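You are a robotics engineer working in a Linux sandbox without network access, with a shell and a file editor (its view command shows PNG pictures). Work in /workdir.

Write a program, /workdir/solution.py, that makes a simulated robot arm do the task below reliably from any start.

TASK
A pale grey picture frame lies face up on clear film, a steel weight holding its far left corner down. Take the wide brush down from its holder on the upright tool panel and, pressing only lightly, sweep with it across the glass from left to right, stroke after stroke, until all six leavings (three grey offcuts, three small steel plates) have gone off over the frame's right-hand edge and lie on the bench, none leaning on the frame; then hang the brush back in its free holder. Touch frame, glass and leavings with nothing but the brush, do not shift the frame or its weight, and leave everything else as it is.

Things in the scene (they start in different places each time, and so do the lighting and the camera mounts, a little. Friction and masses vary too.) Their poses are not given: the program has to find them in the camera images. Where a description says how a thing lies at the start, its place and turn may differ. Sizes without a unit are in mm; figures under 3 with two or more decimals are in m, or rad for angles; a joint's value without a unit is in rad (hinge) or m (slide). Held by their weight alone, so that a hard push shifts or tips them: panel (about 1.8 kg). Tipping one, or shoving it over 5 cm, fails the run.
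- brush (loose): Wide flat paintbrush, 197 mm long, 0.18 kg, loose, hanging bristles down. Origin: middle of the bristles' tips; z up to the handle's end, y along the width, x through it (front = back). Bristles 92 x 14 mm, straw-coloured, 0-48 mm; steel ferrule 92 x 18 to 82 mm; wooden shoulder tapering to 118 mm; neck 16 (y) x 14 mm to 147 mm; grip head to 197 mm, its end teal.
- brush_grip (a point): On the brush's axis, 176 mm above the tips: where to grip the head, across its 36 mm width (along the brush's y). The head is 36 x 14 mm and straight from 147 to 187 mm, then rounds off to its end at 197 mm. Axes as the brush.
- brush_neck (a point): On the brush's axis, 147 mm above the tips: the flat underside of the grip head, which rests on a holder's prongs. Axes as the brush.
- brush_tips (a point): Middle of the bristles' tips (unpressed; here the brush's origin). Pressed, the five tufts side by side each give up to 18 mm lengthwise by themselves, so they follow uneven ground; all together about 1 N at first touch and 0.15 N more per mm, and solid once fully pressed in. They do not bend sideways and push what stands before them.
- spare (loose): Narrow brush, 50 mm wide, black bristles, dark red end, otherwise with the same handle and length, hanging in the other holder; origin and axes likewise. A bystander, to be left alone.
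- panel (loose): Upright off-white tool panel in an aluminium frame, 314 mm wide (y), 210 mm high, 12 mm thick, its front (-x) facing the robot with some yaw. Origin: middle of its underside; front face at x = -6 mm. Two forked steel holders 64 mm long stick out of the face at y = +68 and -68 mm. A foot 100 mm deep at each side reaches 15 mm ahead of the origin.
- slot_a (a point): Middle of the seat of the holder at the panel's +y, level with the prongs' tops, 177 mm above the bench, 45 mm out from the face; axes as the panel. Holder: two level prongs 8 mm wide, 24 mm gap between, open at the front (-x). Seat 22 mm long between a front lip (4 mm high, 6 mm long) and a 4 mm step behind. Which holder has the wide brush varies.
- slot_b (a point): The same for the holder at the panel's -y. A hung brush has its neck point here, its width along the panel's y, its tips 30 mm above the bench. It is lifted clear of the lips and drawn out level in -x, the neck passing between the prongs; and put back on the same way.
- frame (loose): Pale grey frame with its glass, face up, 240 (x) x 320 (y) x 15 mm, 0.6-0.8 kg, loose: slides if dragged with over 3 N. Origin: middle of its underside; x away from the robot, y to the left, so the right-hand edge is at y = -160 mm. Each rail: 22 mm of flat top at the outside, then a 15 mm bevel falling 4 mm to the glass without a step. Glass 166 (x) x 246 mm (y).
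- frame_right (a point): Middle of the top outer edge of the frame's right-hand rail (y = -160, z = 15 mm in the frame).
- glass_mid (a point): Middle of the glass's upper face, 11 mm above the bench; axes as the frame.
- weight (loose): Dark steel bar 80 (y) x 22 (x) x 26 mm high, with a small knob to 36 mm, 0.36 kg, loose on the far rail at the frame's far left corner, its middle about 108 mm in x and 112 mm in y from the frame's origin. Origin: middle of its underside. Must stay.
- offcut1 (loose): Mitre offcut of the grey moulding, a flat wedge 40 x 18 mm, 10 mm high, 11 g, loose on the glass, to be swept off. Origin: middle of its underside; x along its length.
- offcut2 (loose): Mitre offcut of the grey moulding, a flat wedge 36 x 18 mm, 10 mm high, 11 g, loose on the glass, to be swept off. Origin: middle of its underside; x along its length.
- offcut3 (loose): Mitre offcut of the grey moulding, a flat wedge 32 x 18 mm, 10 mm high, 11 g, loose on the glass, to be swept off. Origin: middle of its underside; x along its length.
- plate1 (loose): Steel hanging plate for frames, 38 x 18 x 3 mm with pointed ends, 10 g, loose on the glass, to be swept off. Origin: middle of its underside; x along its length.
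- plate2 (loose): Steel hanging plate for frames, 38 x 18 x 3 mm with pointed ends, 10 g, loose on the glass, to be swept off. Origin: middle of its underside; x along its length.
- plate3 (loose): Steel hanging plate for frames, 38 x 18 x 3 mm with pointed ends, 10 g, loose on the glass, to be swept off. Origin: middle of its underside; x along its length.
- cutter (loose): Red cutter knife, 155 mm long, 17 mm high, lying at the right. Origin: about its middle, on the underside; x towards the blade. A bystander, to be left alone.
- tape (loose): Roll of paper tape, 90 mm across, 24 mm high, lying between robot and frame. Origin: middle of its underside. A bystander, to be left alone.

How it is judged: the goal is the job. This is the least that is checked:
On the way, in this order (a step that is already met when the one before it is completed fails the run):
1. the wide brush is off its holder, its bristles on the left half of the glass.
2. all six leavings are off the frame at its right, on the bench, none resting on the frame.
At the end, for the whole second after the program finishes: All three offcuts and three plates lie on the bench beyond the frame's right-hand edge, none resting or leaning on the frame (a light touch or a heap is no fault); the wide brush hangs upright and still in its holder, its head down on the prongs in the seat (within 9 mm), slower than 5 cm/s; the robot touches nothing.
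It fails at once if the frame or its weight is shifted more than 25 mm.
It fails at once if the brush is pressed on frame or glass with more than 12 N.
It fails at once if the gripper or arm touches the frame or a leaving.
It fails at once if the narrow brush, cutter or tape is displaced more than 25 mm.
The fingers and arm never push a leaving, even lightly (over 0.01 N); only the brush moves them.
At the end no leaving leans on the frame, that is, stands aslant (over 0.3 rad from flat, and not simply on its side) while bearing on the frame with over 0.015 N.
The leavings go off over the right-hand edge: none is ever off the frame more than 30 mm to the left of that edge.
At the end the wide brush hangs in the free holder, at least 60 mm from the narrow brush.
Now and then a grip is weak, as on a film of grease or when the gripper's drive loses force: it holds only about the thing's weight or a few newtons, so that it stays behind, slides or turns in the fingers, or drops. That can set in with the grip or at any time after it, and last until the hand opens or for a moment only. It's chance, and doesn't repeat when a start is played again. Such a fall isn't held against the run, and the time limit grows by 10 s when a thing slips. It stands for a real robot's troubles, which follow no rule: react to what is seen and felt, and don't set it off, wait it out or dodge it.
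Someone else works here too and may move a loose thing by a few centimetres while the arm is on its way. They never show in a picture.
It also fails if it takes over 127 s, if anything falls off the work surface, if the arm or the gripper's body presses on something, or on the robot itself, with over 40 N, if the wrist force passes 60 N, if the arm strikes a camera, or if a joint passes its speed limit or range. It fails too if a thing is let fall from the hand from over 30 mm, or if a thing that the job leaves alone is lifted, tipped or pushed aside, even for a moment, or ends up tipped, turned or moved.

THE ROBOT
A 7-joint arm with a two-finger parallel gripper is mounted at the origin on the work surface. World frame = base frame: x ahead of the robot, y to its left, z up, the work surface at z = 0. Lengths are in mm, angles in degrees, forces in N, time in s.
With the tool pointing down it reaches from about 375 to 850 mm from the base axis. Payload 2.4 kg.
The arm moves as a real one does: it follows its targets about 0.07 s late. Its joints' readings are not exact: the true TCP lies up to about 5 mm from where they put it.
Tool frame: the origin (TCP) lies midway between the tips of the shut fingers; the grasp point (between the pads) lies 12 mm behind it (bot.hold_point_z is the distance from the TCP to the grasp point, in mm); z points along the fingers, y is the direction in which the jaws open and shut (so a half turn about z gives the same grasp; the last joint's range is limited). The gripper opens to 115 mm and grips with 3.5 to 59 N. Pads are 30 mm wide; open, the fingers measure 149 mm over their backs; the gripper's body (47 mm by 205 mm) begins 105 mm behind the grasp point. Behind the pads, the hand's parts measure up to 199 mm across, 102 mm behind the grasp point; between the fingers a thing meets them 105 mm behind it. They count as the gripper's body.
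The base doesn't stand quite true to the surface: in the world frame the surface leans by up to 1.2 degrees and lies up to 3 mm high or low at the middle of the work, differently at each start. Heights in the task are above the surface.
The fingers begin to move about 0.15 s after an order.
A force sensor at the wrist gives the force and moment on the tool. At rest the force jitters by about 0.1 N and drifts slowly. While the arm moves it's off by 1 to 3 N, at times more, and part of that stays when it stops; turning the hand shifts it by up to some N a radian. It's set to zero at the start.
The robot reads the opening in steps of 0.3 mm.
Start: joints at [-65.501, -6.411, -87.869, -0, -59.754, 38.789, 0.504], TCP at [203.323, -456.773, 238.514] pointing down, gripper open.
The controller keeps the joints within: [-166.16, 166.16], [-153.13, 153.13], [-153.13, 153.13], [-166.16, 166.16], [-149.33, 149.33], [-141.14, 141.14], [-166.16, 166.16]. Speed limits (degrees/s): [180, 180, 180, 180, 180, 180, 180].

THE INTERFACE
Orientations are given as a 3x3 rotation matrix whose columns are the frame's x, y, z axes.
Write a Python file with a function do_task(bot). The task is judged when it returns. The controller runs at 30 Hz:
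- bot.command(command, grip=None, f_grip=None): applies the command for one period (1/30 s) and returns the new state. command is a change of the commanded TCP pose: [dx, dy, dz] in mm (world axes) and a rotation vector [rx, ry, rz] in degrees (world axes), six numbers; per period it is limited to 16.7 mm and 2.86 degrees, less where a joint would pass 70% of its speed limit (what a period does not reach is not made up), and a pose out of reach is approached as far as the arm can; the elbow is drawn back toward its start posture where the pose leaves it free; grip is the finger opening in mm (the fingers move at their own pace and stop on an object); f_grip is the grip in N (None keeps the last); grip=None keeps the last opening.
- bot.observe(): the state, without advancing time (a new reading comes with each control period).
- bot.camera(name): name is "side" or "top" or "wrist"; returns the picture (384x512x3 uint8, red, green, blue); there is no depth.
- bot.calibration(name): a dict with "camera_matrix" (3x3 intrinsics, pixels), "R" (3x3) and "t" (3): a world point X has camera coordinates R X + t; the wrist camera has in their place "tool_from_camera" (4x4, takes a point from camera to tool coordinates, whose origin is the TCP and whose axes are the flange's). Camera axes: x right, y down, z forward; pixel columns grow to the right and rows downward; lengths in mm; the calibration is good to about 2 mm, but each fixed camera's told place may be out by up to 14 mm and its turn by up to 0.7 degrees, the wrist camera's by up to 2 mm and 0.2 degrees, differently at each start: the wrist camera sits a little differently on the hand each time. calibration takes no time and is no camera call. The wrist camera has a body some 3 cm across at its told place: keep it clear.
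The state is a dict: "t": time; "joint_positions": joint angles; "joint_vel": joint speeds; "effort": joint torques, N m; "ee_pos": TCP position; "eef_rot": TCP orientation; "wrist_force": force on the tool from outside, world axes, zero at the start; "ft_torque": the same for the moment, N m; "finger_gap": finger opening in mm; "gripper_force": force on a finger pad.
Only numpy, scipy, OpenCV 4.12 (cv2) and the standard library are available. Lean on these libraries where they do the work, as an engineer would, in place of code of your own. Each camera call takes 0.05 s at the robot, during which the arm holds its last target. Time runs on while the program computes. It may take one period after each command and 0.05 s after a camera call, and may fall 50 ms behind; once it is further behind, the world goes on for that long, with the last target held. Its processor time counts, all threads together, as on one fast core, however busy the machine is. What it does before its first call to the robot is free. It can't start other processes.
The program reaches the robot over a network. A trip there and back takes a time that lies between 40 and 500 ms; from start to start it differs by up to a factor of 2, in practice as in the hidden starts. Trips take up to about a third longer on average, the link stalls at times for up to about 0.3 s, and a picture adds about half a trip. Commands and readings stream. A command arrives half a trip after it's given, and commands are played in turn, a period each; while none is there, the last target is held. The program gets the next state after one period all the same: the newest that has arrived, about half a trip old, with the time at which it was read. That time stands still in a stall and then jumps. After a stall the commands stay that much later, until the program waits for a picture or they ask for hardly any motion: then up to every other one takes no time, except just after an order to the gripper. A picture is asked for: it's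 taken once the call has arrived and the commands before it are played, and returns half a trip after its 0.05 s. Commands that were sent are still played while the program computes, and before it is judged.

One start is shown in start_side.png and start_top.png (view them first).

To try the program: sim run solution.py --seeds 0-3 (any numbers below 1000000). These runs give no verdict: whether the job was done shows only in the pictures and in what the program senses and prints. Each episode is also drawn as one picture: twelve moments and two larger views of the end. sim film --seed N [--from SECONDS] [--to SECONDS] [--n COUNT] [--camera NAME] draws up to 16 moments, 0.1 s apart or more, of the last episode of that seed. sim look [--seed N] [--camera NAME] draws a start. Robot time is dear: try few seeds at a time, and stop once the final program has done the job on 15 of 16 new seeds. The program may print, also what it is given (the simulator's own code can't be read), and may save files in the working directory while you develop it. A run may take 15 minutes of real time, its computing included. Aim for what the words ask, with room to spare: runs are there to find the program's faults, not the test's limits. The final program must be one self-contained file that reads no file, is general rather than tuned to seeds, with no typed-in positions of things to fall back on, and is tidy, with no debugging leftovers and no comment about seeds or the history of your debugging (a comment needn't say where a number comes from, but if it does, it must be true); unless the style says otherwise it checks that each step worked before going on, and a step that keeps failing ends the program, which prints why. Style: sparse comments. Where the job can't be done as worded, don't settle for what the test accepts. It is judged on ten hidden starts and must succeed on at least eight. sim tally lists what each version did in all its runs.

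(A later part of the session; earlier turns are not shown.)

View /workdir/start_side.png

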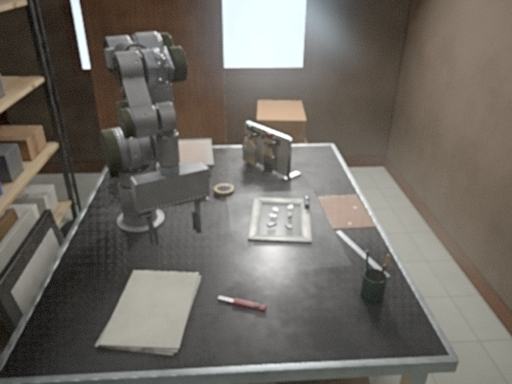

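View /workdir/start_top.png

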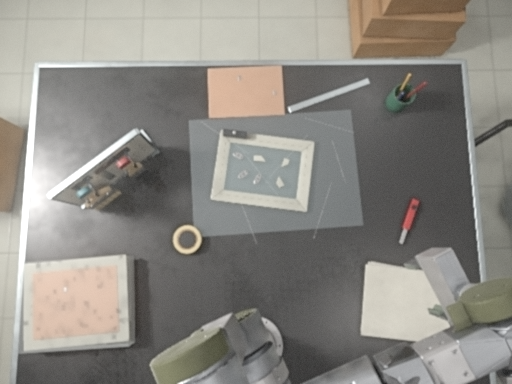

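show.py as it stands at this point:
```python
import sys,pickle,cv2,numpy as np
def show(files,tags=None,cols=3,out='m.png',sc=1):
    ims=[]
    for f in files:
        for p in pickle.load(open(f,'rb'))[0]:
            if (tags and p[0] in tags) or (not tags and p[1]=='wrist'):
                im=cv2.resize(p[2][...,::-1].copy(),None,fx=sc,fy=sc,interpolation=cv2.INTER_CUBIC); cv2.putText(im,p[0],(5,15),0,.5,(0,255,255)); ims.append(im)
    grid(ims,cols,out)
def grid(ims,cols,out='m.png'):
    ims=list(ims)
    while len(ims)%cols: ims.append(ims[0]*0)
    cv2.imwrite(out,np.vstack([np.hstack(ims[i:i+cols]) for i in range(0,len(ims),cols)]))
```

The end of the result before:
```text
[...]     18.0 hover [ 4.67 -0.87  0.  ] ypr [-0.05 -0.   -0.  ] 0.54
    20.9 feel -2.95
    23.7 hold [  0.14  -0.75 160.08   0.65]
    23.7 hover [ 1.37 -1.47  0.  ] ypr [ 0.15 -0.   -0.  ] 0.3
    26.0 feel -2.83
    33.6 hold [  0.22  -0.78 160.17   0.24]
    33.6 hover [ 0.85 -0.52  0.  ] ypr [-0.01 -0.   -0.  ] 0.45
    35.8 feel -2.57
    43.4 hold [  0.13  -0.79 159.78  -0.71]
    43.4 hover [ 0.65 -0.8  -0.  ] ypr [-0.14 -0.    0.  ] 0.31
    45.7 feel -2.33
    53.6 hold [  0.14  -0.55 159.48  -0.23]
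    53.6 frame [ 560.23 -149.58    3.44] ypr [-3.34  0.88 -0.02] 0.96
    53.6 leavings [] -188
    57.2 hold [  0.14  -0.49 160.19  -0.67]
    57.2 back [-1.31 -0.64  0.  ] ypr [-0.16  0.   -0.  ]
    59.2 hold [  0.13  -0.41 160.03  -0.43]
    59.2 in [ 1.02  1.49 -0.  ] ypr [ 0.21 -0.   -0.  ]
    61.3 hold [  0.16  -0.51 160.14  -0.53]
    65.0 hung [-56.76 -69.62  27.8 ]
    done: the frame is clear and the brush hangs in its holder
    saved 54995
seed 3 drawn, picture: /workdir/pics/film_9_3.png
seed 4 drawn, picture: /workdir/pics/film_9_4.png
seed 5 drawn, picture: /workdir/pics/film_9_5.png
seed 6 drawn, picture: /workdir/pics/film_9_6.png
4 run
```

```bash
cd /workdir; cat > lg.py <<'E'
import pickle,sys,numpy as np
np.set_printoptions(precision=2,suppress=True,linewidth=200)
L=pickle.load(open(f'd/r{sys.argv[1]}.pk','rb'))[1];a,b,k=float(sys.argv[2]),float(sys.argv[3]),int(sys.argv[4])
for p,s in [x for x in L if a<x[1]['t']<b][::k]:print(round(s['t'],2),s['ee_pos'],s['wrist_force'],s['ft_torque'],round(s['finger_gap'],1),round(s['gripper_force'],1))
E
python3 lg.py 35372 6 14 6; echo; python3 lg.py 35372 14 60 60; echo; python3 lg.py 22254 6.5 18 8; echo; python3 lg.py 22254 39.5 42 2; echo; python3 lg.py 34638 19 22 2;echo; python3 lg.py 34638 25 32 4
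python3 -c "
from show import *
ims=[]
for k in (35372,22254,34638,54995):
    P=pickle.load(open(f'd/r{k}.pk','rb'))[0]
    ims+=[cv2.resize(P[-5][2][:220,100:430,::-1],None,fx=3,fy=3,interpolation=cv2.INTER_CUBIC)]
grid(ims,2)"
```

View /workdir/m.png

```text
6.03 [642.61 186.36 195.9 ] [-2.96 -0.26 -1.33] [ 0.05  0.02 -0.01] 65.9 0.0
6.21 [643.69 186.63 196.05] [-2.54 -0.21 -0.07] [0.06 0.02 0.01] 65.9 0.0
6.42 [643.43 186.56 195.37] [-2.67 -0.2  -0.51] [ 0.05  0.05 -0.  ] 60.1 0.0
6.59 [643.23 186.5  194.28] [-2.65 -0.11 -0.42] [ 0.04  0.02 -0.01] 40.4 0.0
7.3 [643.42 186.59 193.88] [-3.05  0.03  0.65] [ 0.05  0.08 -0.01] 36.0 13.6
7.53 [643.28 186.48 193.82] [-2.49 -0.15  0.2 ] [ 0.03 -0.05 -0.01] 36.0 13.6
7.67 [643.   186.45 194.18] [-2.97 -0.31 -2.15] [0.05 0.06 0.  ] 36.0 13.6
7.92 [644.03 186.71 201.95] [-2.82 -0.37 -1.91] [ 0.04  0.03 -0.01] 35.7 55.0
8.12 [643.43 186.55 205.21] [-2.61 -0.41 -1.93] [ 0.05  0.03 -0.  ] 35.7 55.0
8.8 [643.49 186.58 206.81] [-2.69 -0.06 -2.56] [0.04 0.02 0.  ] 35.7 55.0
8.98 [643.3  186.27 207.55] [-1.75  0.05 -3.  ] [ 0.1  -0.02 -0.01] 35.7 55.0
9.19 [633.85 179.7  208.49] [-2.02  0.08 -2.28] [ 0.1  -0.07 -0.01] 35.7 55.0
9.38 [620.31 170.45 207.93] [-3.24 -0.11 -2.35] [ 0.06  0.03 -0.01] 35.7 55.0
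9.59 [609.14 162.65 208.32] [-3.14 -0.57 -1.69] [ 0.01  0.1  -0.01] 35.7 55.0
10.35 [606.44 160.85 207.08] [-2.59 -0.21 -2.45] [ 0.06  0.01 -0.01] 35.7 55.0
10.56 [606.37 160.84 207.07] [-2.73 -0.05 -2.38] [ 0.06  0.02 -0.01] 35.7 55.0
10.72 [605.99 160.72 207.01] [-2.23 -0.17 -2.64] [ 0.06 -0.01 -0.01] 35.7 55.0
10.93 [601.28 158.7  223.53] [-2.81 -0.23 -2.28] [ 0.05  0.01 -0.01] 35.7 55.0
11.08 [600.22 157.53 242.69] [-2.81  0.08 -1.82] [ 0.04  0.05 -0.  ] 35.7 55.0
11.34 [594.36 153.71 248.64] [-2.15 -0.02 -2.72] [ 0.07 -0.02 -0.01] 35.7 55.0
11.52 [581.13 144.86 260.1 ] [-2.94 -0.12 -2.3 ] [ 0.02  0.07 -0.  ] 35.7 55.0
11.75 [573.42 139.43 265.88] [-2.25  0.22 -2.28] [ 0.1  -0.01 -0.01] 35.7 55.0
11.95 [566.81 128.13 267.15] [-1.85  1.05 -3.22] [ 0.13 -0.   -0.  ] 35.7 55.0
12.12 [555.84 104.69 278.64] [-2.06  0.61 -2.04] [ 0.11 -0.02  0.  ] 35.7 55.0
12.33 [535.86  64.69 295.6 ] [-2.35 -0.07 -2.05] [0.06 0.02 0.  ] 35.7 55.0
12.51 [517.63  25.3  312.37] [-2.21  0.32 -2.24] [ 0.05  0.02 -0.  ] 35.7 55.0
12.73 [491.73 -26.54 334.11] [-1.7   0.93 -2.63] [0.02 0.04 0.01] 35.7 55.0
12.95 [469.18 -69.43 350.35] [-1.41  0.46 -1.95] [-0.    0.04 -0.  ] 35.7 55.0
13.15 [454.24 -96.5  359.78] [-1.9  -0.24 -2.38] [-0.02  0.08  0.  ] 35.7 55.0
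13.29 [ 449.9  -106.15  364.29] [-2.61 -0.61 -2.2 ] [-0.01  0.06  0.  ] 35.7 55.0

14.04 [ 449.12 -107.48  365.88] [-2.    0.62 -2.37] [ 0.07  0.03 -0.  ] 35.7 55.0
16.57 [ 561.86 -206.86  214.13] [-2.91 -1.76 -2.56] [ 0.02  0.07 -0.01] 35.7 55.0
18.55 [ 562.94 -207.26  174.81] [-2.6  -1.65 -1.19] [ 0.06  0.09 -0.02] 35.7 55.0
20.58 [516.58  78.23 219.12] [-2.51 -0.72 -2.41] [ 0.14  0.03 -0.02] 35.7 55.0
23.11 [516.91  78.08 177.46] [-2.8  -1.68 -1.64] [ 0.01  0.06 -0.03] 35.7 55.0
25.16 [518.63 -51.41 167.47] [-2.36 -1.14 -1.02] [ 0.17 -0.01 -0.01] 35.7 55.0
27.12 [ 523.92 -237.22  168.75] [-2.73 -2.61 -2.23] [-0.32  0.07 -0.  ] 35.7 55.0
29.16 [ 529.84 -221.35  217.6 ] [-2.79 -2.48 -2.92] [-0.09  0.07 -0.03] 35.7 55.0
31.66 [596.81  79.43 187.11] [-2.19 -1.51 -2.49] [ 0.02 -0.03 -0.01] 35.7 55.0
33.65 [596.88  60.75 168.81] [-2.5  -4.84 -0.48] [-0.51  0.02 -0.03] 35.7 55.0
35.64 [ 602.25 -168.15  169.09] [-2.7  -1.04 -0.43] [ 0.22  0.04 -0.01] 35.7 55.0
37.66 [ 604.03 -251.22  161.19] [-2.44 -1.83 -0.26] [ 0.1  -0.02 -0.01] 35.7 55.0
39.66 [560.23  50.85 219.99] [-3.04 -0.68 -2.76] [ 0.09  0.06 -0.01] 35.7 55.0
42.22 [556.8   78.92 178.33] [-2.85 -1.78 -1.57] [ 0.02  0.1  -0.02] 35.7 55.0
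44.22 [559.06 -44.49 167.98] [-2.94 -1.81 -0.7 ] [ 0.11  0.01 -0.01] 35.7 55.0
46.22 [ 563.79 -236.38  168.95] [-2.91 -2.66 -1.27] [-0.31  0.1   0.  ] 35.7 55.0
48.2 [ 556.63 -246.7   227.28] [-2.56 -1.99 -2.19] [-0.04  0.03 -0.01] 35.7 55.0
50.77 [441.62 -88.17 362.18] [-2.09 -0.45 -2.24] [-0.03  0.05 -0.01] 35.7 55.0
53.29 [540.18 199.68 316.55] [-3.08  1.22 -2.07] [0.21 0.11 0.01] 35.7 55.0
55.78 [615.39 168.86 206.8 ] [-3.23 -0.5  -2.22] [ 0.01  0.11 -0.01] 35.7 55.0
58.28 [644.01 188.43 197.01] [-2.57 -0.16 -0.46] [ 0.03  0.04 -0.01] 38.5 0.0

6.53 [409.87 369.97 190.82] [ 6.57 -0.8  -0.64] [-0.01 -0.19 -0.08] 65.9 0.0
6.74 [410.8  370.01 188.22] [ 6.6  -0.55  0.42] [ 0.02 -0.21 -0.06] 65.9 0.0
7.06 [410.7  369.75 188.06] [ 6.41 -0.89  0.1 ] [-0.01 -0.2  -0.07] 46.5 0.0
7.97 [410.79 369.83 188.18] [ 6.55 -0.84  0.38] [ 0.02 -0.19 -0.08] 36.0 20.3
8.23 [410.79 369.83 188.19] [ 6.52 -0.84  0.42] [ 0.01 -0.18 -0.08] 36.0 20.3
8.48 [409.93 369.11 188.94] [ 5.62 -1.02 -2.4 ] [-0.05 -0.13 -0.08] 36.0 20.3
8.77 [411.53 370.53 200.87] [ 6.37 -0.69 -1.56] [-0.01 -0.17 -0.06] 36.0 20.3
9.67 [410.86 369.92 201.21] [ 6.49 -0.78 -1.51] [ 0.01 -0.2  -0.06] 36.0 20.3
9.9 [409.86 368.93 203.2 ] [ 6.01 -0.89 -1.53] [ 0.01 -0.22 -0.07] 36.0 20.3
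10.11 [398.51 360.7  202.36] [ 6.09 -0.85 -2.41] [-0.01 -0.19 -0.08] 36.0 20.3
10.44 [375.   348.76 202.15] [ 5.89 -0.83 -1.82] [-0.04 -0.13 -0.08] 36.0 20.3
11.32 [372.   347.26 201.7 ] [ 6.23 -0.8  -1.72] [-0.01 -0.2  -0.06] 36.0 20.3
11.58 [372.02 347.25 201.72] [ 6.47 -0.56 -1.67] [ 0.02 -0.22 -0.08] 36.0 20.3
11.81 [370.07 329.27 223.2 ] [ 6.15 -0.32 -2.41] [ 0.06 -0.14 -0.06] 35.7 55.0
12.16 [379.2  282.45 303.35] [ 6.15 -1.36 -0.1 ] [-0.1  -0.2  -0.07] 35.7 55.0
13.01 [379.15 274.09 314.01] [ 6.22 -0.9  -1.91] [-0.01 -0.15 -0.07] 35.7 55.0
13.26 [379.29 274.19 314.27] [ 6.28 -0.56 -1.62] [ 0.   -0.19 -0.07] 35.7 55.0
13.56 [369.25 305.3  278.92] [ 6.16 -0.72 -2.  ] [-0.02 -0.16 -0.07] 35.7 55.0
13.82 [358.54 337.55 239.64] [ 6.85 -3.3  -1.76] [-0.31 -0.2  -0.08] 35.7 55.0
14.05 [362.39 345.15 234.57] [ 5.66  0.2  -0.31] [ 0.08 -0.07 -0.08] 35.7 55.0
14.33 [370.86 349.44 207.31] [ 6.02 -0.8  -2.71] [ 0.   -0.17 -0.07] 35.7 55.0
15.18 [373.19 349.67 204.76] [ 6.09 -1.07 -1.85] [-0.05 -0.15 -0.08] 35.7 55.0
15.45 [376.07 351.26 206.4 ] [ 6.4  -0.67 -0.91] [-0.02 -0.16 -0.08] 35.7 55.0
15.73 [382.39 354.98 206.2 ] [ 6.42 -0.84 -1.81] [-0.01 -0.16 -0.06] 35.7 55.0
15.98 [386.76 357.58 206.7 ] [ 5.85 -1.17 -1.75] [-0.04 -0.12 -0.07] 35.7 55.0
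16.19 [397.99 363.95 205.9 ] [ 5.67 -0.85 -1.86] [-0.03 -0.12 -0.06] 35.7 55.0
17.12 [412.16 372.53 205.92] [ 6.08 -0.76 -1.7 ] [-0.01 -0.13 -0.08] 35.7 55.0
17.38 [412.14 372.47 205.86] [ 6.16 -0.83 -1.65] [-0.03 -0.13 -0.06] 35.7 55.0
17.63 [412.88 373.36 204.  ] [ 6.47 -1.   -1.41] [-0.01 -0.16 -0.07] 35.7 55.0
17.92 [412.19 372.77 197.12] [ 6.22 -0.73 -1.71] [-0.03 -0.15 -0.07] 35.7 55.0

39.54 [563.4  -15.88 217.22] [ 7.8  2.1 -1.8] [ 0.08 -0.24 -0.09] 35.7 55.0
39.59 [563.38 -15.54 217.04] [ 7.99  2.82 -1.96] [ 0.16 -0.24 -0.1 ] 35.7 55.0
39.65 [563.33 -15.77 216.85] [ 7.92  2.49 -1.95] [ 0.11 -0.24 -0.1 ] 35.7 55.0
39.74 [563.3  -15.65 216.67] [ 7.77  2.62 -1.97] [ 0.12 -0.23 -0.1 ] 35.7 55.0
39.81 [563.31 -15.72 216.61] [ 7.61  2.57 -1.98] [ 0.12 -0.23 -0.09] 35.7 55.0
39.86 [563.54 -15.87 216.49] [ 7.86  2.4  -1.29] [ 0.08 -0.24 -0.1 ] 35.7 55.0
39.92 [563.74 -15.7  215.34] [ 7.86  2.52 -0.73] [ 0.11 -0.27 -0.08] 35.7 55.0
39.98 [563.05 -15.79 211.13] [ 7.97  2.61 -0.53] [ 0.1  -0.25 -0.1 ] 35.7 55.0
40.07 [561.38 -15.63 202.7 ] [ 6.57  3.12 -2.37] [ 0.17 -0.16 -0.11] 35.7 55.0
40.13 [561.81 -15.76 196.73] [ 7.6   2.2  -1.46] [ 0.11 -0.22 -0.1 ] 35.7 55.0
40.18 [562.13 -15.77 192.2 ] [ 8.46  2.7  -3.18] [ 0.14 -0.38 -0.1 ] 35.7 55.0
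40.19 [561.94 -15.79 191.57] [ 8.02  2.88 -3.1 ] [ 0.16 -0.3  -0.1 ] 35.7 55.0
40.33 [563.45 -16.66 182.58] [ 8.99  2.06 -1.56] [ 0.11 -0.42 -0.1 ] 35.7 55.0
40.36 [562.95 -16.75 179.85] [ 8.69  2.51 -2.04] [ 0.11 -0.36 -0.08] 35.7 55.0
40.42 [560.88 -16.86 176.41] [ 7.05  2.47 -2.94] [ 0.12 -0.15 -0.09] 35.7 55.0
40.49 [561.36 -16.97 176.64] [ 7.63  1.97 -2.3 ] [ 0.12 -0.22 -0.1 ] 35.7 55.0
40.56 [563.02 -17.25 177.65] [ 8.61  2.26 -1.01] [ 0.08 -0.36 -0.07] 35.7 55.0
40.67 [561.87 -17.25 176.49] [ 7.09  2.53 -2.41] [ 0.12 -0.13 -0.09] 35.7 55.0
40.73 [562.94 -17.28 177.28] [ 8.59  2.42 -1.62] [ 0.11 -0.33 -0.11] 35.7 55.0
40.78 [562.83 -17.33 177.41] [ 7.97  2.23 -1.28] [ 0.11 -0.26 -0.09] 35.7 55.0
40.83 [562.44 -17.26 176.82] [ 7.49  2.37 -2.27] [ 0.11 -0.22 -0.1 ] 35.7 55.0
40.94 [563.63 -17.33 177.13] [ 7.97  2.39 -1.29] [ 0.11 -0.25 -0.08] 35.7 55.0
41.01 [564.21 -17.3  176.64] [ 8.27  2.53 -1.44] [ 0.12 -0.31 -0.09] 35.7 55.0
41.03 [564.01 -17.28 176.13] [ 7.89  2.61 -1.76] [ 0.11 -0.29 -0.09] 35.7 55.0
41.1 [563.04 -17.29 174.91] [ 7.43  2.45 -2.24] [ 0.1  -0.19 -0.1 ] 35.7 55.0
41.17 [563.07 -17.28 174.1 ] [ 7.63  2.59 -1.68] [ 0.1  -0.23 -0.08] 35.7 55.0
41.27 [563.41 -17.3  172.83] [ 8.15  2.13 -0.89] [ 0.11 -0.31 -0.09] 35.7 55.0
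41.33 [563.43 -17.31 172.16] [ 8.09  2.52 -0.41] [ 0.12 -0.25 -0.1 ] 35.7 55.0
41.4 [563.39 -17.46 171.1 ] [ 8.1   2.42 -0.41] [ 0.16 -0.34 -0.09] 35.7 55.0
41.44 [563.29 -17.52 170.51] [ 8.24  2.35 -0.79] [ 0.14 -0.37 -0.09] 35.7 55.0
41.48 [563.1  -17.53 170.25] [ 8.01  2.41 -0.66] [ 0.13 -0.33 -0.09] 35.7 55.0
41.55 [563.05 -17.71 170.33] [ 7.93  2.91 -0.33] [ 0.24 -0.26 -0.08] 35.7 55.0
41.64 [562.8  -19.53 170.  ] [ 7.89  3.67 -0.09] [ 0.28 -0.29 -0.09] 35.7 55.0
41.71 [562.29 -22.74 169.12] [ 7.6   3.61 -0.19] [ 0.3  -0.28 -0.1 ] 35.7 55.0
41.78 [561.32 -28.34 167.19] [7.89 3.46 0.39] [ 0.13 -0.29 -0.09] 35.7 55.0
41.85 [559.49 -35.15 164.86] [7.56 3.14 0.06] [ 0.1  -0.27 -0.09] 35.7 55.0
41.92 [557.91 -42.69 163.47] [ 7.76  2.6  -0.11] [ 0.24 -0.3  -0.1 ] 35.7 55.0
41.98 [556.93 -50.42 163.72] [7.79 3.38 0.19] [ 0.21 -0.27 -0.09] 35.7 55.0

19.01 [ 566.32 -184.42  215.27] [ 0.39 -6.63 -2.2 ] [-0.36 -0.02 -0.25] 35.7 55.0
19.12 [ 566.32 -184.42  215.43] [ 0.42 -6.67 -2.33] [-0.35  0.01 -0.25] 35.7 55.0
19.19 [ 566.31 -184.43  215.48] [ 0.3  -6.63 -2.27] [-0.36  0.01 -0.24] 35.7 55.0
19.25 [ 566.7  -184.55  215.46] [ 0.14 -6.66 -2.16] [-0.33  0.04 -0.25] 35.7 55.0
19.32 [ 568.31 -185.08  215.3 ] [ 0.49 -6.81 -1.66] [-0.35 -0.01 -0.24] 35.7 55.0
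19.39 [ 569.81 -185.61  212.51] [ 0.98 -7.02 -0.78] [-0.37 -0.1  -0.26] 35.7 55.0
19.46 [ 568.59 -185.13  206.66] [ 0.68 -6.41 -2.28] [-0.34 -0.02 -0.26] 35.7 55.0
19.48 [ 567.82 -184.9   204.34] [ 0.19 -6.17 -2.68] [-0.34  0.05 -0.26] 35.7 55.0
19.55 [ 567.17 -184.7   198.67] [ 0.73 -6.51 -2.44] [-0.37 -0.   -0.25] 35.7 55.0
19.61 [ 566.87 -184.55  194.36] [ 0.51 -6.1  -2.89] [-0.33  0.01 -0.26] 35.7 55.0
19.68 [ 566.76 -184.61  190.8 ] [ 0.42 -6.22 -2.53] [-0.36  0.01 -0.25] 35.7 55.0
19.78 [ 566.26 -184.38  187.2 ] [ 0.51 -6.34 -2.97] [-0.34  0.03 -0.25] 35.7 55.0
19.86 [ 566.74 -184.61  187.49] [ 0.64 -6.67 -1.93] [-0.38 -0.03 -0.28] 35.7 55.0
19.93 [ 566.88 -184.61  187.67] [ 0.55 -6.63 -1.95] [-0.35 -0.01 -0.25] 35.7 55.0
19.98 [ 566.64 -184.53  187.26] [ 0.44 -6.71 -2.43] [-0.36 -0.   -0.25] 35.7 55.0
20.05 [ 566.67 -184.56  187.21] [ 0.25 -6.69 -2.16] [-0.35  0.   -0.26] 35.7 55.0
20.12 [ 566.73 -184.56  187.19] [ 0.34 -6.72 -2.07] [-0.36 -0.01 -0.24] 35.7 55.0
20.19 [ 566.6  -184.56  186.97] [ 0.35 -6.64 -2.18] [-0.34  0.02 -0.26] 35.7 55.0
20.26 [ 566.91 -184.61  186.87] [ 0.37 -6.69 -2.24] [-0.35 -0.01 -0.25] 35.7 55.0
20.32 [ 567.18 -184.73  186.6 ] [ 0.82 -6.75 -1.93] [-0.37 -0.03 -0.26] 35.7 55.0
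20.39 [ 566.85 -184.61  185.59] [ 0.55 -6.67 -2.03] [-0.34  0.01 -0.25] 35.7 55.0
20.46 [ 566.56 -184.5   184.36] [ 0.42 -6.61 -2.36] [-0.35 -0.01 -0.25] 35.7 55.0
20.51 [ 566.51 -184.51  183.64] [ 0.6  -6.56 -2.39] [-0.35  0.01 -0.26] 35.7 55.0
20.57 [ 566.58 -184.51  182.83] [ 0.68 -6.61 -2.19] [-0.34 -0.01 -0.25] 35.7 55.0
20.61 [ 566.62 -184.52  182.46] [ 0.71 -6.41 -2.18] [-0.36 -0.02 -0.26] 35.7 55.0
20.68 [ 566.61 -184.53  181.68] [ 0.47 -6.95 -2.3 ] [-0.37 -0.01 -0.26] 35.7 55.0
20.79 [ 566.57 -184.52  180.25] [ 0.4  -6.73 -2.28] [-0.35 -0.01 -0.25] 35.7 55.0
20.86 [ 566.58 -184.52  179.45] [ 0.52 -6.67 -1.99] [-0.36 -0.01 -0.26] 35.7 55.0
20.91 [ 566.57 -184.52  178.83] [ 0.42 -6.85 -1.92] [-0.36 -0.01 -0.26] 35.7 55.0
20.98 [ 566.58 -184.51  178.04] [ 0.44 -6.75 -2.08] [-0.37  0.   -0.25] 35.7 55.0
21.05 [ 566.55 -184.61  177.14] [ 0.42 -6.6  -1.86] [-0.35 -0.02 -0.27] 35.7 55.0
21.12 [ 566.49 -184.77  176.34] [ 0.57 -6.59 -2.06] [-0.36 -0.01 -0.26] 35.7 55.0
21.17 [ 566.49 -184.74  175.73] [ 0.73 -6.82 -1.95] [-0.36 -0.01 -0.26] 35.7 55.0
21.23 [ 566.51 -184.72  174.94] [ 0.77 -6.66 -2.09] [-0.36 -0.04 -0.26] 35.7 55.0
21.3 [ 566.5  -184.77  174.14] [ 0.76 -6.6  -1.98] [-0.38 -0.01 -0.27] 35.7 55.0
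21.37 [ 566.5  -184.72  173.32] [ 0.78 -6.37 -1.87] [-0.36 -0.02 -0.27] 35.7 55.0
21.46 [ 566.49 -184.76  172.22] [ 0.64 -6.62 -2.15] [-0.37 -0.02 -0.26] 35.7 55.0
21.51 [ 566.49 -184.75  171.66] [ 0.31 -6.63 -1.54] [-0.36  0.01 -0.28] 35.7 55.0
21.56 [ 566.51 -184.76  171.21] [ 0.16 -6.49 -0.96] [-0.34  0.06 -0.24] 35.7 55.0
21.62 [ 566.52 -184.77  170.54] [ 0.24 -6.51 -0.87] [-0.34  0.06 -0.25] 35.7 55.0
21.68 [ 566.53 -184.76  169.81] [ 0.26 -6.66 -0.72] [-0.34  0.05 -0.25] 35.7 55.0
21.75 [ 566.54 -184.79  169.12] [ 0.32 -6.76 -0.61] [-0.33  0.07 -0.25] 35.7 55.0
21.85 [ 566.53 -184.77  167.94] [ 0.41 -6.49 -0.59] [-0.34  0.1  -0.26] 35.7 55.0
21.89 [ 566.53 -184.77  167.4 ] [ 0.27 -6.44 -0.47] [-0.33  0.08 -0.26] 35.7 55.0
21.96 [ 566.54 -184.69  166.56] [ 0.24 -6.68 -0.4 ] [-0.37  0.12 -0.25] 35.7 55.0

25.02 [554.74 104.59 214.54] [ 0.38 -6.59 -2.23] [-0.36  0.   -0.24] 35.7 55.0
25.14 [556.35 104.76 213.47] [ 0.49 -7.34 -0.31] [-0.39  0.   -0.25] 35.7 55.0
25.27 [556.   104.81 199.03] [ 0.47 -6.95 -2.16] [-0.36  0.   -0.25] 35.7 55.0
25.42 [553.85 104.46 182.78] [ 0.23 -6.19 -2.8 ] [-0.36 -0.01 -0.25] 35.7 55.0
25.52 [553.98 104.47 178.18] [ 0.43 -6.57 -3.3 ] [-0.34 -0.   -0.26] 35.7 55.0
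25.68 [555.33 104.62 178.92] [ 1.2  -6.25 -1.84] [-0.32 -0.08 -0.26] 35.7 55.0
25.82 [555.32 104.23 178.83] [ 0.63 -6.54 -2.09] [-0.35 -0.06 -0.25] 35.7 55.0
25.95 [554.9  104.02 178.42] [ 0.28 -6.71 -2.58] [-0.36  0.01 -0.25] 35.7 55.0
26.07 [555.89 104.16 178.45] [ 0.54 -6.45 -1.61] [-0.36 -0.05 -0.24] 35.7 55.0
26.22 [555.05 103.99 176.4 ] [ 0.31 -6.48 -1.14] [-0.34  0.06 -0.26] 35.7 55.0
26.35 [555.44 104.04 175.3 ] [ 0.27 -6.57 -1.06] [-0.37  0.05 -0.25] 35.7 55.0
26.45 [555.42 103.97 174.14] [ 0.39 -6.56 -1.06] [-0.32  0.09 -0.26] 35.7 55.0
26.62 [555.48 103.96 171.59] [ 0.36 -6.49 -0.58] [-0.3   0.02 -0.24] 35.7 55.0
26.68 [555.48 103.96 170.7 ] [ 0.25 -6.37 -0.18] [-0.31 -0.   -0.25] 35.7 55.0
26.89 [555.5  103.95 169.72] [ 0.19 -6.37  0.22] [-0.31  0.02 -0.24] 35.7 55.0
27.02 [555.48 103.89 169.44] [ 0.63 -6.16 -0.45] [-0.26 -0.07 -0.25] 35.7 55.0
27.15 [556.01 101.34 169.55] [ 0.61 -5.6  -0.17] [-0.13 -0.03 -0.25] 35.7 55.0
27.27 [555.8   93.7  169.81] [ 0.7  -5.93 -0.14] [-0.21 -0.12 -0.25] 35.7 55.0
27.38 [553.45  83.23 167.97] [ 0.27 -5.73 -0.79] [-0.32 -0.01 -0.25] 35.7 55.0
27.45 [552.08  74.08 166.36] [ 0.92 -6.25 -0.96] [-0.19 -0.07 -0.26] 35.7 55.0
27.65 [551.03  55.37 167.12] [ 0.65 -6.29  0.17] [-0.18 -0.1  -0.23] 35.7 55.0
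27.77 [549.03  41.44 166.81] [-0.16 -9.63 -0.45] [-0.67 -0.01 -0.24] 35.7 55.0
27.95 [548.84  34.59 166.43] [ 1.44 -6.12 -0.28] [-0.26 -0.12 -0.24] 35.7 55.0
28.08 [546.74  18.29 166.14] [-0.11 -5.61 -0.09] [-0.14 -0.04 -0.25] 35.7 55.0
28.22 [545.3    2.1  165.97] [ 0.5  -5.93  0.08] [-0.2  -0.08 -0.25] 35.7 55.0
28.36 [543.58 -14.02 165.58] [ 0.8  -6.03 -0.42] [-0.2  -0.05 -0.25] 35.7 55.0
28.47 [542.35 -26.43 165.33] [ 0.34 -6.21 -0.87] [-0.2  -0.06 -0.25] 35.7 55.0
28.6 [540.8  -41.73 165.02] [ 0.21 -6.07 -0.81] [-0.22 -0.06 -0.24] 35.7 55.0
28.73 [539.34 -56.17 164.73] [ 0.16 -6.53 -0.42] [-0.2  -0.07 -0.24] 35.7 55.0
28.85 [537.67 -70.64 164.7 ] [ 0.84 -5.99 -0.62] [-0.2  -0.09 -0.26] 35.7 55.0
29.02 [534.75 -89.79 164.64] [ 0.64 -6.03 -0.76] [-0.21 -0.08 -0.25] 35.7 55.0
29.16 [ 531.93 -105.92  163.37] [-0.27 -6.1  -0.87] [-0.17 -0.06 -0.24] 35.7 55.0
29.29 [ 531.67 -121.61  162.68] [ 0.34 -6.03 -0.76] [-0.17 -0.03 -0.25] 35.7 55.0
29.42 [ 531.79 -136.52  162.91] [ 0.77 -6.76 -0.84] [-0.2  -0.11 -0.25] 35.7 55.0
29.56 [ 529.79 -152.81  162.66] [ 0.95 -6.11 -0.58] [-0.19 -0.08 -0.25] 35.7 55.0
29.67 [ 528.14 -165.05  163.66] [ 0.16 -5.18 -0.72] [ 0.02 -0.05 -0.23] 35.7 55.0
29.82 [ 527.11 -184.03  164.63] [ 0.34 -6.18 -0.37] [-0.13 -0.1  -0.25] 35.7 55.0
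29.93 [ 525.36 -194.96  164.22] [ 0.08 -6.71  0.05] [-0.2  -0.01 -0.24] 35.7 55.0
30.0 [ 524.69 -201.76  164.19] [ 0.96 -6.18  0.15] [-0.23 -0.04 -0.26] 35.7 55.0
30.19 [ 523.67 -209.43  163.9 ] [ 0.43 -6.64 -1.97] [-0.41 -0.   -0.26] 35.7 55.0
30.29 [ 523.69 -209.44  164.05] [ 0.18 -6.52 -1.58] [-0.38  0.06 -0.25] 35.7 55.0
30.48 [ 524.91 -209.86  163.16] [ 0.18 -6.46 -1.26] [-0.31  0.08 -0.24] 35.7 55.0
30.59 [ 525.6  -210.54  160.03] [ 0.86 -6.34 -0.9 ] [-0.34 -0.06 -0.25] 35.7 55.0
30.74 [ 524.63 -210.62  156.29] [ 0.86 -6.43 -0.93] [-0.34 -0.11 -0.25] 35.7 55.0
30.88 [ 524.07 -212.54  155.81] [ 0.73 -5.99  0.14] [-0.2  -0.06 -0.25] 35.7 55.0
30.99 [ 522.2  -216.97  153.61] [ 0.37 -6.33 -0.1 ] [-0.21 -0.1  -0.25] 35.7 55.0
31.16 [ 522.05 -224.19  153.69] [ 0.35 -6.69  0.15] [-0.27  0.05 -0.25] 35.7 55.0
31.25 [ 522.61 -226.04  154.59] [ 0.27 -7.06 -0.54] [-0.41  0.02 -0.28] 35.7 55.0
31.41 [ 522.86 -226.14  158.22] [ 0.36 -6.68 -2.14] [-0.44  0.08 -0.25] 35.7 55.0
31.52 [ 522.45 -225.65  164.74] [ 1.08 -6.87 -2.73] [-0.35 -0.08 -0.25] 35.7 55.0
31.66 [ 522.31 -225.67  181.97] [ 0.73 -7.1  -3.16] [-0.35 -0.03 -0.24] 35.7 55.0
31.82 [ 523.1  -226.06  202.22] [ 0.39 -6.48 -1.79] [-0.33 -0.   -0.25] 35.7 55.0
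31.93 [ 522.78 -226.05  210.49] [ 0.66 -6.48 -1.69] [-0.37  0.02 -0.25] 35.7 55.0
```

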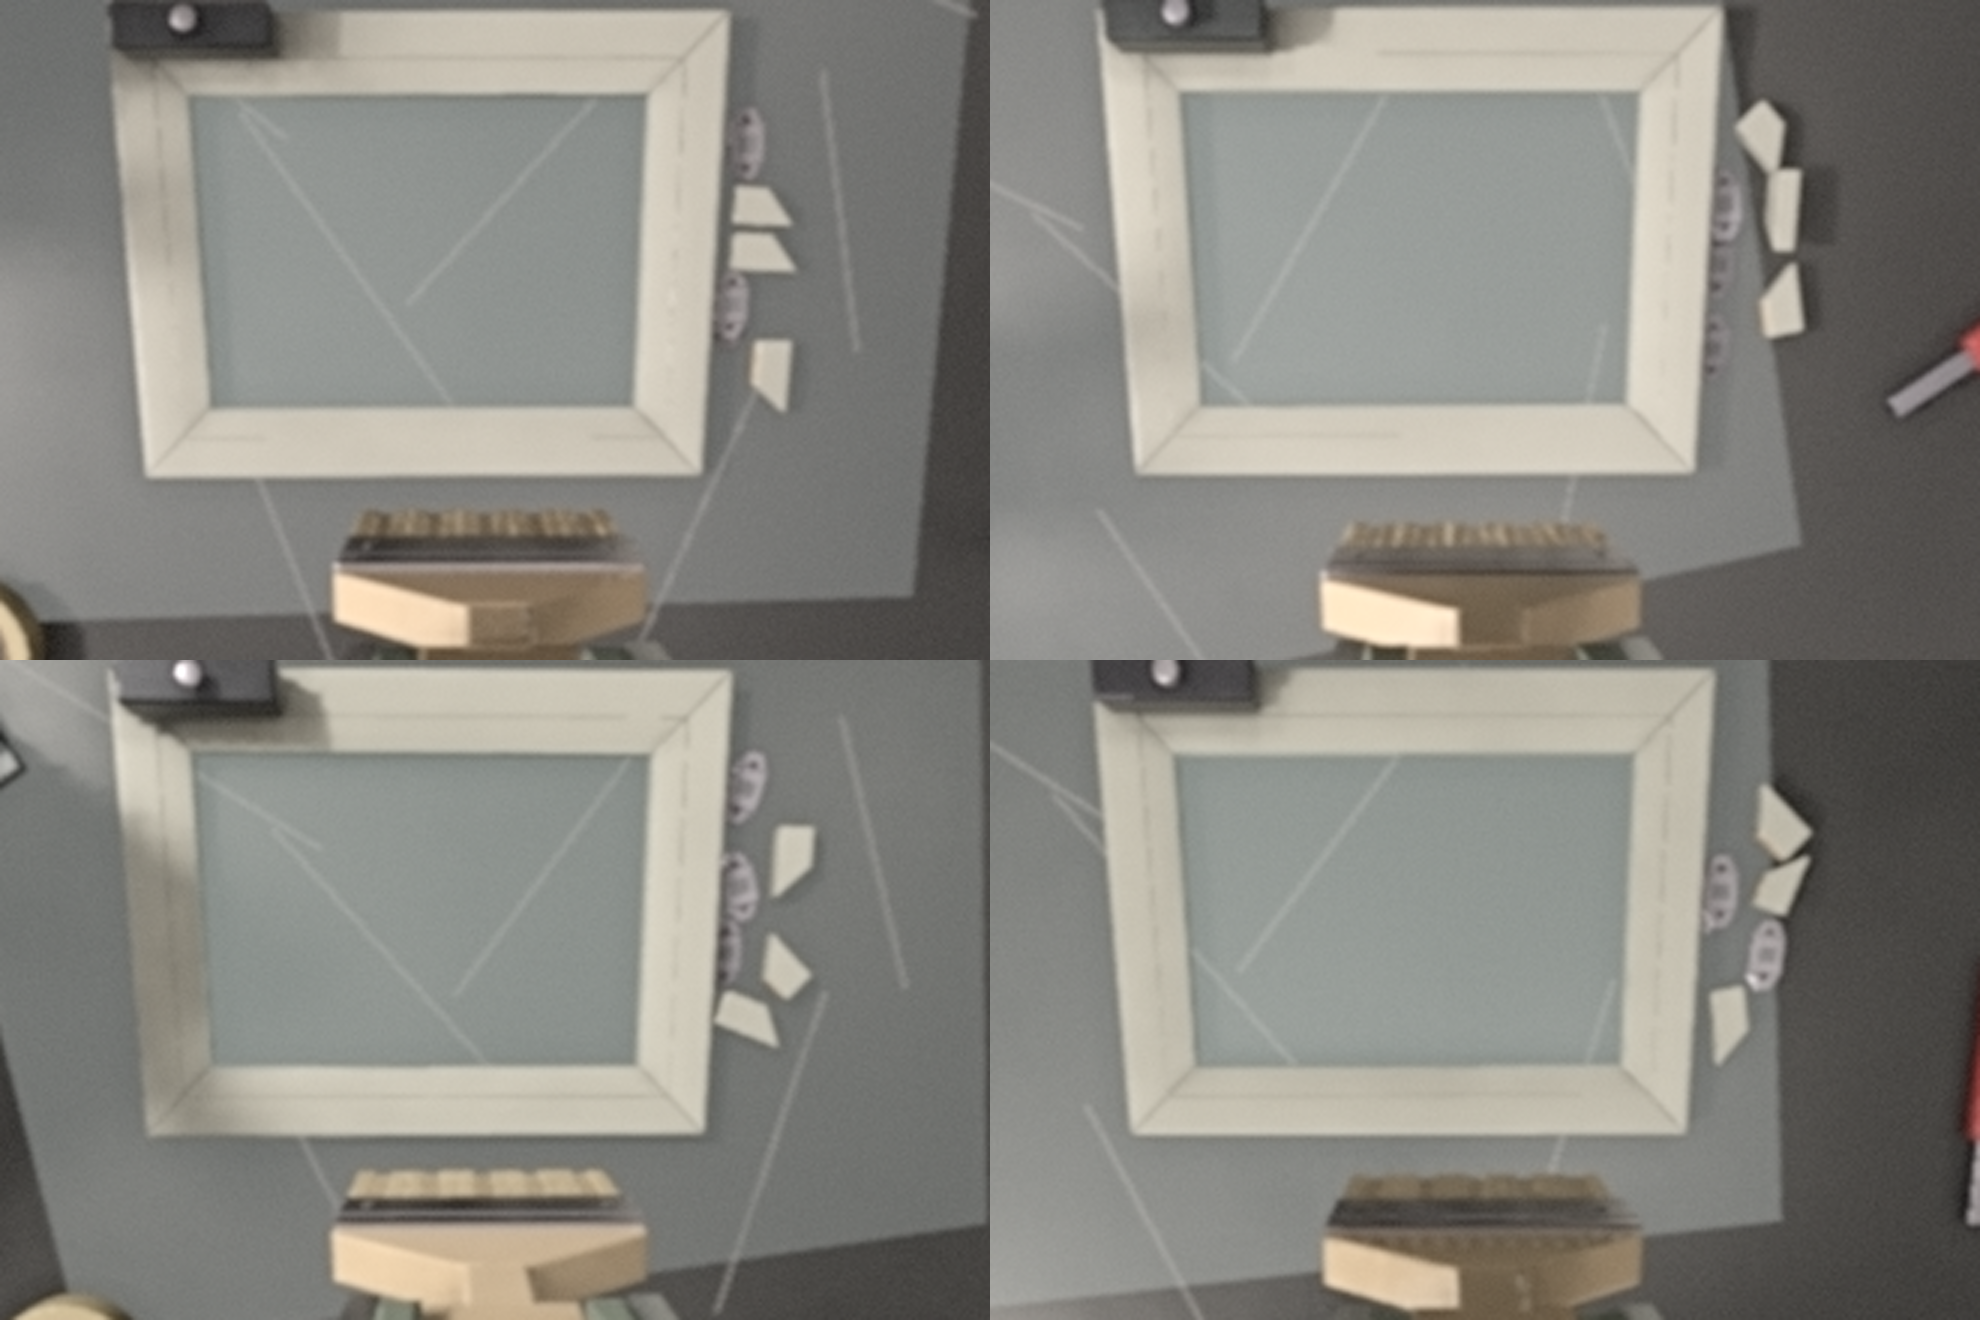

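```bash
cd /workdir; cat > t6.py <<'E'
import pickle,sys,numpy as np
np.set_printoptions(precision=1,suppress=True,linewidth=200)
for k in sys.argv[1:]:
    P,L=pickle.load(open(f'd/r{k}.pk','rb'))
    cum=np.array([203.323,-456.773,238.514])+np.cumsum([c[:3] for c,s in L],0);ts=np.array([s['t'] for c,s in L])
    for p in P[1:]:
        s=p[4];i=np.searchsorted(ts,s['t']-.02)-1
        while i>0 and np.abs(L[i][0]).max()>1e-6:i-=1
        print(p[0],s['ee_pos']-cum[i],'vel',np.abs(s['joint_vel']).max().round(2),'next',L[min(i+4,len(L)-1)][1]['ee_pos']-s['ee_pos'],round(s['t']-ts[i],2))
E
python3 t6.py 54995 34638; python3 lg.py 54995 16.8 19 2
```

```text
1:3.9 [-0.2 -0.4 -0.1] vel 0.29 next [0.2 0.2 0.3] 0.51
2:5.4 [ 0.   0.2 -0.1] vel 0.37 next [0.1 0.2 0.5] 0.45
3:7.8 [0.3 0.2 0.7] vel 0.12 next [-0.  0.  0.] 0.51
4:9.3 [ 0.  -0.1 -0.9] vel 0.17 next [-0.  -0.   0.1] 0.52
5:11.1 [0.1 0.1 0.5] vel 0.11 next [-0.1 -0.  -0.1] 0.57
6:15.4 [-0.2  0.3  0.1] vel 0.43 next [ 0.  -0.3 -0.3] 0.47
7:18.0 [-0.3  0.2 -2.3] vel 1.09 next [ 0.4 -0.4  2.1] 0.52
8:23.7 [0.1 0.8 1.5] vel 0.02 next [-0.1 -0.4 -0.7] 0.61
9:33.6 [-0.2 -0.2  0.2] vel 0.32 next [ 0.1  0.5 -0.2] 0.45
10:43.4 [0.1 0.2 1.4] vel 0.56 next [-0.   0.  -0.1] 0.48
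11:53.6 [-0.3 -0.6  2.6] vel 0.71 next [ 0.1  0.6 -2.3] 0.51
12:57.2 [-0.2  0.2 -0. ] vel 0.2 next [ 0.1 -0.1  0. ] 0.51
13:59.2 [-0.3 -0.5 -1.4] vel 0.29 next [0.2 0.5 0.4] 0.45
14:61.3 [-0.1  0.  -0.3] vel 0.15 next [-0.  -0.  -0.1] 0.52
15:65.0 [-0.3 -0.1 -0. ] vel 0.22 next [-0.5 -0.6  0.9] 0.49
1:4.1 [-0.3  0.1  0.4] vel 0.28 next [ 0.1  0.  -0.4] 0.59
2:5.8 [ 0.4  0.3 -0.1] vel 0.58 next [-0.2  0.1  0.7] 0.48
3:8.1 [-0.1  0.2 -0. ] vel 0.02 next [0.1 0.  0.1] 0.48
4:9.8 [-0.1  0.1  0.2] vel 0.26 next [-0.  0.  0.] 0.66
5:11.7 [0.3 0.1 0.6] vel 0.13 next [-0.1 -0.  -0.1] 0.57
6:15.9 [-0.2 -0.  -0.1] vel 0.45 next [ 0.1 -0.1  0.1] 0.62
7:18.7 [-0.4  0.2 -2. ] vel 0.45 next [ 0.2 -0.2  1.3] 0.54
8:24.4 [-0.3  0.5 -0. ] vel 0.17 next [ 0.2 -0.1 -0. ] 0.53
9:33.9 [-0.4 -0.4 -0. ] vel 0.16 next [0.1 0.5 0.1] 0.49
10:44.0 [-0.3  0.5 -0. ] vel 0.15 next [ 0.1 -0.1 -0. ] 0.57
11:54.4 [-0.2  0.1  0.1] vel 0.14 next [ 0.  -0.  -0.1] 0.81
12:57.2 [-0.1 -0.2 -0.4] vel 0.22 next [ 0.1  0.3 -0. ] 0.53
13:59.4 [-0.6  0.1 -1.6] vel 0.18 next [ 0.3 -0.1  0.3] 0.55
14:61.5 [ 0.1 -0.1 -0.2] vel 0.2 next [ 0.  -0.1  0.1] 0.58
15:65.3 [-0.3 -0.1  1. ] vel 0.35 next [-0.8 -0.2 -0.5] 0.5
16.83 [ 497.61 -239.75  282.83] [-7.48 -4.62 -4.92] [-0.2   0.23  0.25] 35.7 55.0
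16.93 [ 507.58 -246.95  280.22] [-5.58 -5.22  3.3 ] [-0.16 -0.04  0.3 ] 35.7 55.0
16.98 [ 514.71 -254.05  271.51] [-6.47 -7.47 -0.85] [-0.35  0.02  0.31] 35.7 55.0
17.05 [ 518.82 -258.48  259.89] [-8.19 -6.29 -2.8 ] [-0.07  0.27  0.31] 35.7 55.0
17.05 [ 518.82 -258.48  259.89] [-8.19 -6.29 -2.8 ] [-0.07  0.27  0.31] 35.7 55.0
17.05 [ 518.82 -258.48  259.89] [-8.19 -6.29 -2.8 ] [-0.07  0.27  0.31] 35.7 55.0
17.23 [ 535.27 -274.8   238.39] [-6.57 -7.08 -1.7 ] [-0.21  0.13  0.35] 35.7 55.0
17.3 [ 539.94 -279.47  231.89] [-6.84 -7.09 -1.89] [-0.24  0.14  0.34] 35.7 55.0
17.38 [ 544.62 -284.25  224.92] [-4.62 -8.16 -2.76] [-0.39 -0.11  0.35] 35.7 55.0
17.44 [ 544.79 -284.95  222.56] [-8.91 -5.96 -2.48] [-0.    0.53  0.35] 35.7 55.0
17.51 [ 549.98 -288.48  221.24] [-3.94 -7.52 -0.75] [-0.27 -0.06  0.37] 35.7 55.0
18.22 [ 554.97 -294.52  217.98] [-6.01 -7.81 -1.7 ] [-0.2   0.15  0.36] 35.7 55.0
18.28 [ 555.02 -294.58  218.26] [-5.98 -7.89 -1.64] [-0.2   0.16  0.36] 35.7 55.0
18.35 [ 555.08 -294.58  218.44] [-6.03 -7.86 -1.49] [-0.2   0.15  0.35] 35.7 55.0
18.42 [ 555.11 -294.61  218.56] [-6.   -7.88 -1.61] [-0.2   0.15  0.35] 35.7 55.0
18.5 [ 555.14 -294.62  218.62] [-6.13 -7.89 -1.44] [-0.19  0.16  0.36] 35.7 55.0
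18.53 [ 555.22 -294.65  218.63] [-6.04 -7.69 -1.6 ] [-0.2   0.17  0.36] 35.7 55.0
18.59 [ 555.48 -294.8   218.62] [-6.06 -7.67 -1.52] [-0.19  0.2   0.36] 35.7 55.0
18.71 [ 557.12 -295.97  216.21] [-5.13 -8.32  0.1 ] [-0.23  0.11  0.36] 35.7 55.0
18.76 [ 556.84 -295.81  212.03] [-5.36 -7.99 -0.88] [-0.25  0.09  0.37] 35.7 55.0
18.82 [ 555.22 -294.88  205.22] [-6.27 -7.39 -2.21] [-0.17  0.19  0.36] 35.7 55.0
18.88 [ 554.42 -294.49  200.38] [-6.73 -7.63 -2.18] [-0.18  0.22  0.36] 35.7 55.0
18.95 [ 554.77 -294.68  196.32] [-6.11 -7.73 -1.6 ] [-0.2   0.15  0.36] 35.7 55.0
```

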